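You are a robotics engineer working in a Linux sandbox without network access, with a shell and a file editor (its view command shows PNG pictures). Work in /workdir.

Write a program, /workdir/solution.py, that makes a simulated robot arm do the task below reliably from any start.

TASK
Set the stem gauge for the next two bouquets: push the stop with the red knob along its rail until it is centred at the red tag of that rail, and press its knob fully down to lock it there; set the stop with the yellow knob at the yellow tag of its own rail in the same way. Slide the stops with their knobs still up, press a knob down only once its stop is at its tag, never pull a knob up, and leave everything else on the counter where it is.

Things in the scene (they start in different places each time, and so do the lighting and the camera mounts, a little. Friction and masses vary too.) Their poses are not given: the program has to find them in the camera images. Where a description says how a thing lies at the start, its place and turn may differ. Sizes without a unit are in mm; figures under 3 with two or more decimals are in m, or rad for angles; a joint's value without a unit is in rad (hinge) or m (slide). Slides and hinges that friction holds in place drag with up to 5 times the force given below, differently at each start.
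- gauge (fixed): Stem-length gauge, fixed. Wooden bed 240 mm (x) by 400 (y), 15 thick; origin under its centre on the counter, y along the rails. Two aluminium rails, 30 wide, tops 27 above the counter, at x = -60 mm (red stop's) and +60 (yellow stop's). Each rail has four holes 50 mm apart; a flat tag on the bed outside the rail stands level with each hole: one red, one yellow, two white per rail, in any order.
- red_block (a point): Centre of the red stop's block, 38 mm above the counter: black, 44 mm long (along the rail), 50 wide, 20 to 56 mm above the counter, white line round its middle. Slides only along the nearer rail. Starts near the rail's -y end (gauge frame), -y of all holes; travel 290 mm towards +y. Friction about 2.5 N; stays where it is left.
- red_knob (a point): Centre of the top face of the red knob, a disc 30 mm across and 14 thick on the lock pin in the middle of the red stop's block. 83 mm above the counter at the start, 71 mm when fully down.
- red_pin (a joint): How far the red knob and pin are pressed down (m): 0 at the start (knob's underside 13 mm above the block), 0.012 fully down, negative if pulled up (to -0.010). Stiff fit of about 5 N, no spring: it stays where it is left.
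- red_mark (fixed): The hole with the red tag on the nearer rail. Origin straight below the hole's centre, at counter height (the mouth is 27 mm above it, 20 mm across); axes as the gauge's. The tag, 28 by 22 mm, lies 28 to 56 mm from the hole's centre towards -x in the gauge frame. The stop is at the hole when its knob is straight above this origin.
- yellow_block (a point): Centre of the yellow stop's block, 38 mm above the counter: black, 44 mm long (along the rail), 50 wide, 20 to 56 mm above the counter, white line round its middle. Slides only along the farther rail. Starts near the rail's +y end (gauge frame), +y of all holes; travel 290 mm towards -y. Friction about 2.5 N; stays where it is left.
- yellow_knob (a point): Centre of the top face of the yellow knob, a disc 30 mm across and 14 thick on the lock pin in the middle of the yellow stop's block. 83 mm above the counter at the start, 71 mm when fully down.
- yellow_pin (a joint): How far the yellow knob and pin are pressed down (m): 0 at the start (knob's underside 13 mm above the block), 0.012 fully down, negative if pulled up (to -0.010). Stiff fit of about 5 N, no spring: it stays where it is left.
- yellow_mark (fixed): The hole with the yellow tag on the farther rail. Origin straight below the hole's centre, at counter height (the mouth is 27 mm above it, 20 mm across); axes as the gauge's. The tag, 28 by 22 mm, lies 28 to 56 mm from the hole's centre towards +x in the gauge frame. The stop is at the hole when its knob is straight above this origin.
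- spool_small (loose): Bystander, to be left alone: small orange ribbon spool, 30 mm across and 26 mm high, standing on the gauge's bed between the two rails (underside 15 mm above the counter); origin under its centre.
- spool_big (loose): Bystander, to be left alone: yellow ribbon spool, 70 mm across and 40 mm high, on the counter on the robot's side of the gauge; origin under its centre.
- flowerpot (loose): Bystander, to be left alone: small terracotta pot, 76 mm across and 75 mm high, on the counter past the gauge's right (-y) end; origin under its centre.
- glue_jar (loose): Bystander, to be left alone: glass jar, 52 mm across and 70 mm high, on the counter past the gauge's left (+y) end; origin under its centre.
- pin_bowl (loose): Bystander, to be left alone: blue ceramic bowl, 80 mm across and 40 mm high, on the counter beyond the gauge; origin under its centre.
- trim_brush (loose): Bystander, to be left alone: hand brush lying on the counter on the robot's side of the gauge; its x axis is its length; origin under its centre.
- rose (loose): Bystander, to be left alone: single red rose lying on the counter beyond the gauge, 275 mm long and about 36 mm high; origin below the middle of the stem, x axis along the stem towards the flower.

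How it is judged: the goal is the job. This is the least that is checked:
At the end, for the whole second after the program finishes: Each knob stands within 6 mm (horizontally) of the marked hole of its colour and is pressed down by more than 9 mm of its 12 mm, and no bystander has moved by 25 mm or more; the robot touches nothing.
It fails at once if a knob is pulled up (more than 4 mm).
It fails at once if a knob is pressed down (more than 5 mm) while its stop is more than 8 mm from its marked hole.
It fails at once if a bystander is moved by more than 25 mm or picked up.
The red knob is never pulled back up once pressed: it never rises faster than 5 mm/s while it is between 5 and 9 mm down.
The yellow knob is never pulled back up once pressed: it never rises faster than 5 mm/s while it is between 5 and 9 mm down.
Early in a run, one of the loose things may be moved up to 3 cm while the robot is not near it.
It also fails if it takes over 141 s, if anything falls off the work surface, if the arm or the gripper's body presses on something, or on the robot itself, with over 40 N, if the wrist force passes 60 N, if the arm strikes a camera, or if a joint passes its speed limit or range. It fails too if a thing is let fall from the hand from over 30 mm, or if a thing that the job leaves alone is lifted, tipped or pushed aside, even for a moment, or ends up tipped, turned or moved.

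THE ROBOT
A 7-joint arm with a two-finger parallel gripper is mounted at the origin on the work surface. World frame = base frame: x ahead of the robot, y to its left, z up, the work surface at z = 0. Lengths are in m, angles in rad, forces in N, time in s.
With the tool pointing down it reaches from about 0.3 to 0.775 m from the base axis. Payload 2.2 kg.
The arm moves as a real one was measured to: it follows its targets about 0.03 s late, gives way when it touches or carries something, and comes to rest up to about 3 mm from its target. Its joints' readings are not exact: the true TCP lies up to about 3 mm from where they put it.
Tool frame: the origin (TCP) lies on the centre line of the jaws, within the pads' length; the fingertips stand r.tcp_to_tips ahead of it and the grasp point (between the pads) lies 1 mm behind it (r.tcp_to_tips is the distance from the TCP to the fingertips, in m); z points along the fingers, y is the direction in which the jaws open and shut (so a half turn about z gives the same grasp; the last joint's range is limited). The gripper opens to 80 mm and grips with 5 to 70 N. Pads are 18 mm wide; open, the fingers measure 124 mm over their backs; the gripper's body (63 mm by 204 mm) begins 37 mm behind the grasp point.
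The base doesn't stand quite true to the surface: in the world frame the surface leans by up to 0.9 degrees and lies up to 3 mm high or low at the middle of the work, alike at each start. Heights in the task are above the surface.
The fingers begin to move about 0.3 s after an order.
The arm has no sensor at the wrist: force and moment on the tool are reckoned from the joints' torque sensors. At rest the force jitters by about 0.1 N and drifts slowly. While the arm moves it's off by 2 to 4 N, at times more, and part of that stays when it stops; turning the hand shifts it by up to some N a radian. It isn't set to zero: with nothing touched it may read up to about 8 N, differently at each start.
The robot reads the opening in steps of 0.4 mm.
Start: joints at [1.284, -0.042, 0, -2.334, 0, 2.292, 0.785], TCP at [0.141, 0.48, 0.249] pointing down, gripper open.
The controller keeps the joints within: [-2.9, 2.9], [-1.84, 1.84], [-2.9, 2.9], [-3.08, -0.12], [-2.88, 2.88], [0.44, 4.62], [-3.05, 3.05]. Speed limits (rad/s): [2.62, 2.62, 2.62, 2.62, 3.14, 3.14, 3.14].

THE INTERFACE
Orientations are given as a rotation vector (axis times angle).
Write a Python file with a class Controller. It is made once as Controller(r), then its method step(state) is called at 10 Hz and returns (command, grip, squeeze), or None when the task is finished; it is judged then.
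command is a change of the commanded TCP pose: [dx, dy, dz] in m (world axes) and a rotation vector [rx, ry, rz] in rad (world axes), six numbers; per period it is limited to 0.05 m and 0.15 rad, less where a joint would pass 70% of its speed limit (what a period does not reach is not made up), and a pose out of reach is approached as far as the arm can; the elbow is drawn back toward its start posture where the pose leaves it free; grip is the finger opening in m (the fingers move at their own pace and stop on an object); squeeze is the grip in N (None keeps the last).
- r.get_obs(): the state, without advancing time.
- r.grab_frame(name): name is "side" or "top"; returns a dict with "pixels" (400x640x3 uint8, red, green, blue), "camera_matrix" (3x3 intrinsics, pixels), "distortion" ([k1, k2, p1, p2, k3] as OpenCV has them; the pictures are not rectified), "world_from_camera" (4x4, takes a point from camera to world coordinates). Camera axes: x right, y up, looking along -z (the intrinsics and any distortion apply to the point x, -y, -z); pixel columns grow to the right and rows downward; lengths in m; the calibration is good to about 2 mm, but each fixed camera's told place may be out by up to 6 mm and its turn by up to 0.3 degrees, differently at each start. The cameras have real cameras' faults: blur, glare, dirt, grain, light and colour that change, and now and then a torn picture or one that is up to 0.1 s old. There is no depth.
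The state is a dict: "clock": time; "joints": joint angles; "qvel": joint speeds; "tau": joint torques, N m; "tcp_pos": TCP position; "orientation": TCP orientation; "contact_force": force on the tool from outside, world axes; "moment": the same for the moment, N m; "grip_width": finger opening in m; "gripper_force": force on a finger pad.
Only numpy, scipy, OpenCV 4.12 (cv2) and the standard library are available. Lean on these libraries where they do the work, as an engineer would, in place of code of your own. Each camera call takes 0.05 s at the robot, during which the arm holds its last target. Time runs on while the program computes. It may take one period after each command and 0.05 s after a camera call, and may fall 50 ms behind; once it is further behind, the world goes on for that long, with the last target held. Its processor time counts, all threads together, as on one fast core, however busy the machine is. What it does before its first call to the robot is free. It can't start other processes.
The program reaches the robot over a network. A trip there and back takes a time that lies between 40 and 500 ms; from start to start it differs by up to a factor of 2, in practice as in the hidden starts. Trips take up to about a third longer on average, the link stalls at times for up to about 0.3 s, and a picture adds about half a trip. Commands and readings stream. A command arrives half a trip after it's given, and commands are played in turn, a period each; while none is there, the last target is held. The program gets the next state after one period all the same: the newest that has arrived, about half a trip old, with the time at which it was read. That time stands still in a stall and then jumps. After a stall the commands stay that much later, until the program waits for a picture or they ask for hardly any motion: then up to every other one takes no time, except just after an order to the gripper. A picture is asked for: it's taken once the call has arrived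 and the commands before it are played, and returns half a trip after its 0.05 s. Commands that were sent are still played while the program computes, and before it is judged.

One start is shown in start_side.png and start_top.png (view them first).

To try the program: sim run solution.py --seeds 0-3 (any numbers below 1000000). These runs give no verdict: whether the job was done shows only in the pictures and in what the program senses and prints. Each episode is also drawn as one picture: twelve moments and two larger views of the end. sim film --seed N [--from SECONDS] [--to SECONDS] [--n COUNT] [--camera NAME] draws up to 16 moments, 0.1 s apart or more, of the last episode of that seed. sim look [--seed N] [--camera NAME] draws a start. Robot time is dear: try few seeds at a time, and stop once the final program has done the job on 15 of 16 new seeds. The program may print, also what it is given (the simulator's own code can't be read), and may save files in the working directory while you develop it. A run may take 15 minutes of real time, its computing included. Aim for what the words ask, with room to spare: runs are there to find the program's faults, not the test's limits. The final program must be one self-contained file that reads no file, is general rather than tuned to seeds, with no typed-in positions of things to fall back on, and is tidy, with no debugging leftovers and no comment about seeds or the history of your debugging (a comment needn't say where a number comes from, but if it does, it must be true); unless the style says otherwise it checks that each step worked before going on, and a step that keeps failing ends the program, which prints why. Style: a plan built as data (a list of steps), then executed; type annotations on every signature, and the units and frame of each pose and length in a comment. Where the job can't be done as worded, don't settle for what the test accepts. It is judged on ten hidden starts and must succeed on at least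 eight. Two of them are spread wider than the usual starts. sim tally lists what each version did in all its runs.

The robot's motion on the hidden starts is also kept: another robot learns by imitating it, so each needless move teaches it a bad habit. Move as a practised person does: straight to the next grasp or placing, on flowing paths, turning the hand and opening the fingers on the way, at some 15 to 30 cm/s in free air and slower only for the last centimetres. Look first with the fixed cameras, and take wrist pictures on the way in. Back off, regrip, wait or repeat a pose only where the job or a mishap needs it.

View /workdir/start_side.png

View /workdir/start_top.png

```bash
cd /workdir; ls -la; sim --help; sim run --help; sim look --help; sim film --help; nproc; python3 -c "import cv2,scipy,numpy,sys;print(cv2.__version__,scipy.__version__,numpy.__version__,sys.version)"
```

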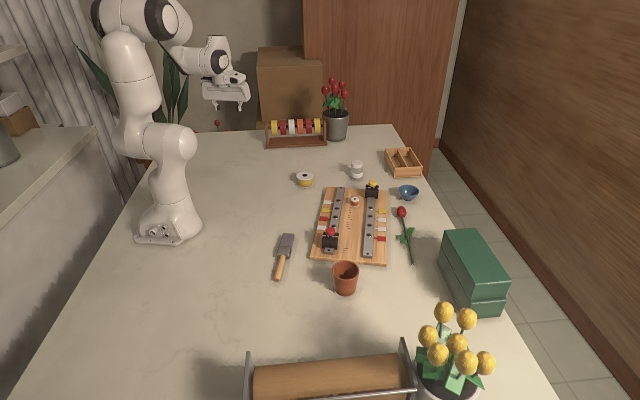

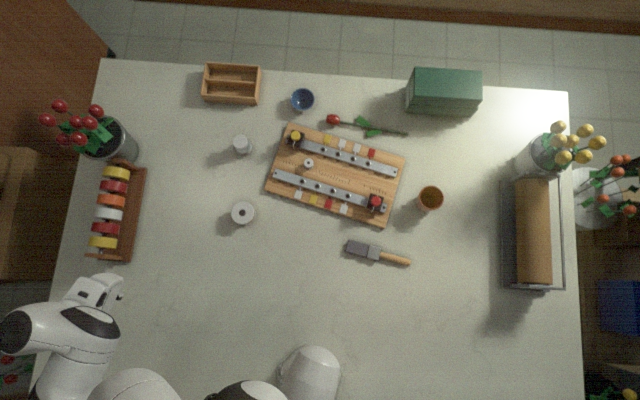

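```text
total 736
drwxr-xr-x  3 agent agent   4096 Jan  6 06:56 .
drwxr-xr-x 23 root  root    4096 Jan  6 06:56 ..
drwxr-xr-x  2 agent agent   4096 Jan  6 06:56 pics
-rw-r--r--  1 agent agent 316132 Jan  1  1970 start_side.png
-rw-r--r--  1 agent agent 419365 Jan  1  1970 start_top.png
usage: sim [-h] {run,look,film,tally} ...

positional arguments:
  {run,look,film,tally}

options:
  -h, --help            show this help message and exit
usage: sim run [-h] [--seeds SEEDS] [--film] program

positional arguments:
  program

options:
  -h, --help     show this help message and exit
  --seeds SEEDS
  --film
usage: sim look [-h] [--seed SEED] [--camera CAMERA]

options:
  -h, --help       show this help message and exit
  --seed SEED
  --camera CAMERA
usage: sim film [-h] [--seed SEED] [--from START] [--to STOP] [--n N]
                [--camera CAMERA]

options:
  -h, --help       show this help message and exit
  --seed SEED
  --from START
  --to STOP
  --n N
  --camera CAMERA
4
4.12.0 1.16.1 2.3.5 3.13.15 (main, Aug  5 2026, 12:25:43) [GCC 15.3.0]
```

```bash
cd /workdir; mkdir -p data; cat > cap.py <<'E'
import numpy as np, pickle, time, os
class Controller:
    def __init__(s,r):
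        s.r=r
        o=r.get_obs(); print(o, r.tcp_to_tips, [a for a in dir(r) if not a.startswith('_')])
        fr=[]
        for i in range(4):
            for n in ('top','side'):
                f=r.grab_frame(n); fr.append((n,f)); print(n,r.get_obs()['clock'])
        print({k:v for k,v in fr[0][1].items() if k!='pixels'});print({k:v for k,v in fr[1][1].items() if k!='pixels'})
        pickle.dump(fr,open('/workdir/data/%d.pkl'%time.time_ns(),'wb'))
    def step(s,st): return None
E
sim run cap.py --seeds 0-1; ls data pics; sim tally
```

```bash
cd /workdir; sim look --seed 2; sim look --seed 2 --camera top; ls -la pics
```

```text
seed 0: ran (6.65 s)
  peaks (forces smoothed over 0.04 s; joint_speed as a share of its limit): {'wrist_N': 0.02, 'joint_speed': 0.0}
  printed:
    {'clock': 0.0, 'joints': array([ 1.28366555e+00, -4.25119419e-02,  9.13156348e-05, -2.33656674e+00,
            3.66071485e-05,  2.29221544e+00,  7.85419368e-01]), 'qvel': array([-0.00219155, -0.00127592, -0.00164614,  0.00010056,  0.00119877,
            0.00332928,  0.00032671]), 'tau': array([ 8.87315311e-01, -2.79788625e+01,  8.40661385e-01,  2.18305872e+01,
            6.07835241e-01,  2.35965369e+00, -3.22339197e-03]), 'tcp_pos': array([0.14129197, 0.47865688, 0.24856249]), 'orientation': array([ 2.51550571e+00,  1.88016769e+00, -2.33556827e-03]), 'contact_force': array([ 1.30772898,  1.19695679, -1.92092211]), 'moment': array([ 0.15250471, -0.30355005, -0.0867504 ]), 'gripper_force': 0.0, 'grip_width': 0.08058} 0.008 ['Unreachable', 'get_obs', 'grab_frame', 'tcp_to_tips']
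    top 0.4667
    side 1.125
    top 1.8083
    side 2.525
    top 3.2
    side 3.8833
    top 4.5
    side 5.15
    {'camera_matrix': array([[387.2,   0. , 323.5],
           [  0. , 387.2, 198.7],
           [  0. ,   0. ,   1. ]]), 'distortion': array([0., 0., 0., 0., 0.]), 'world_from_camera': array([[-0.02482766,  0.97394217, -0.22543345,  0.25973916],
           [-0.99968176, -0.0251959 ,  0.00124387, -0.01900377],
           [-0.00446854,  0.22539259,  0.97425778,  1.18947598],
           [ 0.        ,  0.        ,  0.        ,  1.        ]])}
    {'camera_matrix': array([[359.5       ,   0.        , 327.53888889],
           [  0.        , 359.11111111, 200.        ],
           [  0.        ,   0.        ,   1.        ]]), 'distortion': array([-5.457e-02,  6.415e-02,  2.800e-04, -1.000e-05, -2.073e-02]), 'world_from_camera': array([[ 0.99277073,  0.05561423, -0.10636419,  0.38859286],
           [-0.1188718 ,  0.57818633, -0.8071989 , -1.00638965],
           [ 0.01660658,  0.81400714,  0.58061743,  0.78697024],
           [ 0.        ,  0.        ,  0.        ,  1.        ]])}
seed 1: ran (6.74 s)
  peaks (forces smoothed over 0.04 s; joint_speed as a share of its limit): {'wrist_N': 0.02, 'joint_speed': 0.0}
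  printed:
    {'clock': 0.0, 'joints': array([ 1.28366791e+00, -4.25097828e-02,  8.80300484e-05, -2.33656908e+00,
            3.72726763e-05,  2.29222167e+00,  7.85414711e-01]), 'qvel': array([-0.00187464, -0.00047108,  0.0024886 ,  0.00197539,  0.00147081,
            0.00168426,  0.0009476 ]), 'tau': array([ 6.37165832e-01, -2.75306206e+01,  6.03605032e-01,  2.26347710e+01,
            4.18378950e-01,  2.95126418e+00, -3.51418486e-03]), 'tcp_pos': array([0.14129239, 0.47865695, 0.24856095]), 'orientation': array([ 2.51550386e+00,  1.88017276e+00, -2.33400230e-03]), 'contact_force': array([-0.18546885, -2.07973913, -0.52066133]), 'moment': array([-0.08508375,  0.01710813, -0.07884888]), 'gripper_force': 0.0, 'grip_width': 0.08058} 0.008 ['Unreachable', 'get_obs', 'grab_frame', 'tcp_to_tips']
    top 0.4333
    side 1.1833
    top 1.8583
    side 2.5167
    top 3.1667
    side 3.875
    top 4.55
    side 5.1917
    {'camera_matrix': array([[387.2,   0. , 323.5],
           [  0. , 387.2, 198.7],
           [  0. ,   0. ,   1. ]]), 'distortion': array([0., 0., 0., 0., 0.]), 'world_from_camera': array([[-0.03922138,  0.97166651, -0.2330791 ,  0.24203118],
           [-0.99915729, -0.04096105, -0.00262635, -0.00847214],
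           [-0.0120991 ,  0.23277968,  0.97245423,  1.2103865 ],
           [ 0.        ,  0.        ,  0.        ,  1.        ]])}
    {'camera_matrix': array([[359.5       ,   0.        , 327.53888889],
           [  0.        , 359.11111111, 200.        ],
           [  0.        ,   0.        ,   1.        ]]), 'distortion': array([-5.457e-02,  6.415e-02,  2.800e-04, -1.000e-05, -2.073e-02]), 'world_from_camera': array([[ 0.99011874,  0.09317848, -0.10479818,  0.38802069],
           [-0.13959041,  0.58350772, -0.80002079, -0.99208888],
           [-0.01339417,  0.80674439,  0.59074875,  0.80141166],
           [ 0.        ,  0.        ,  0.        ,  1.        ]])}
2 run
data:
1799218632977288172.pkl
1799218633190632514.pkl

pics:
version 1, cap.py: 2 runs, on seeds 0-1; peak wrist force 0 N, highest fall 0 mm, largest shift of a thing to be left alone 0 mm
The program as it stands hasn't run.
```

```text
picture: /workdir/pics/look_1.png
picture: /workdir/pics/look_2.png
total 764
drwxr-xr-x 2 agent agent   4096 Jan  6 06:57 .
drwxr-xr-x 4 agent agent   4096 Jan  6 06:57 ..
-rw-r--r-- 1 agent agent 309066 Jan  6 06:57 look_1.png
-rw-r--r-- 1 agent agent 461735 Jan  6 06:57 look_2.png
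```

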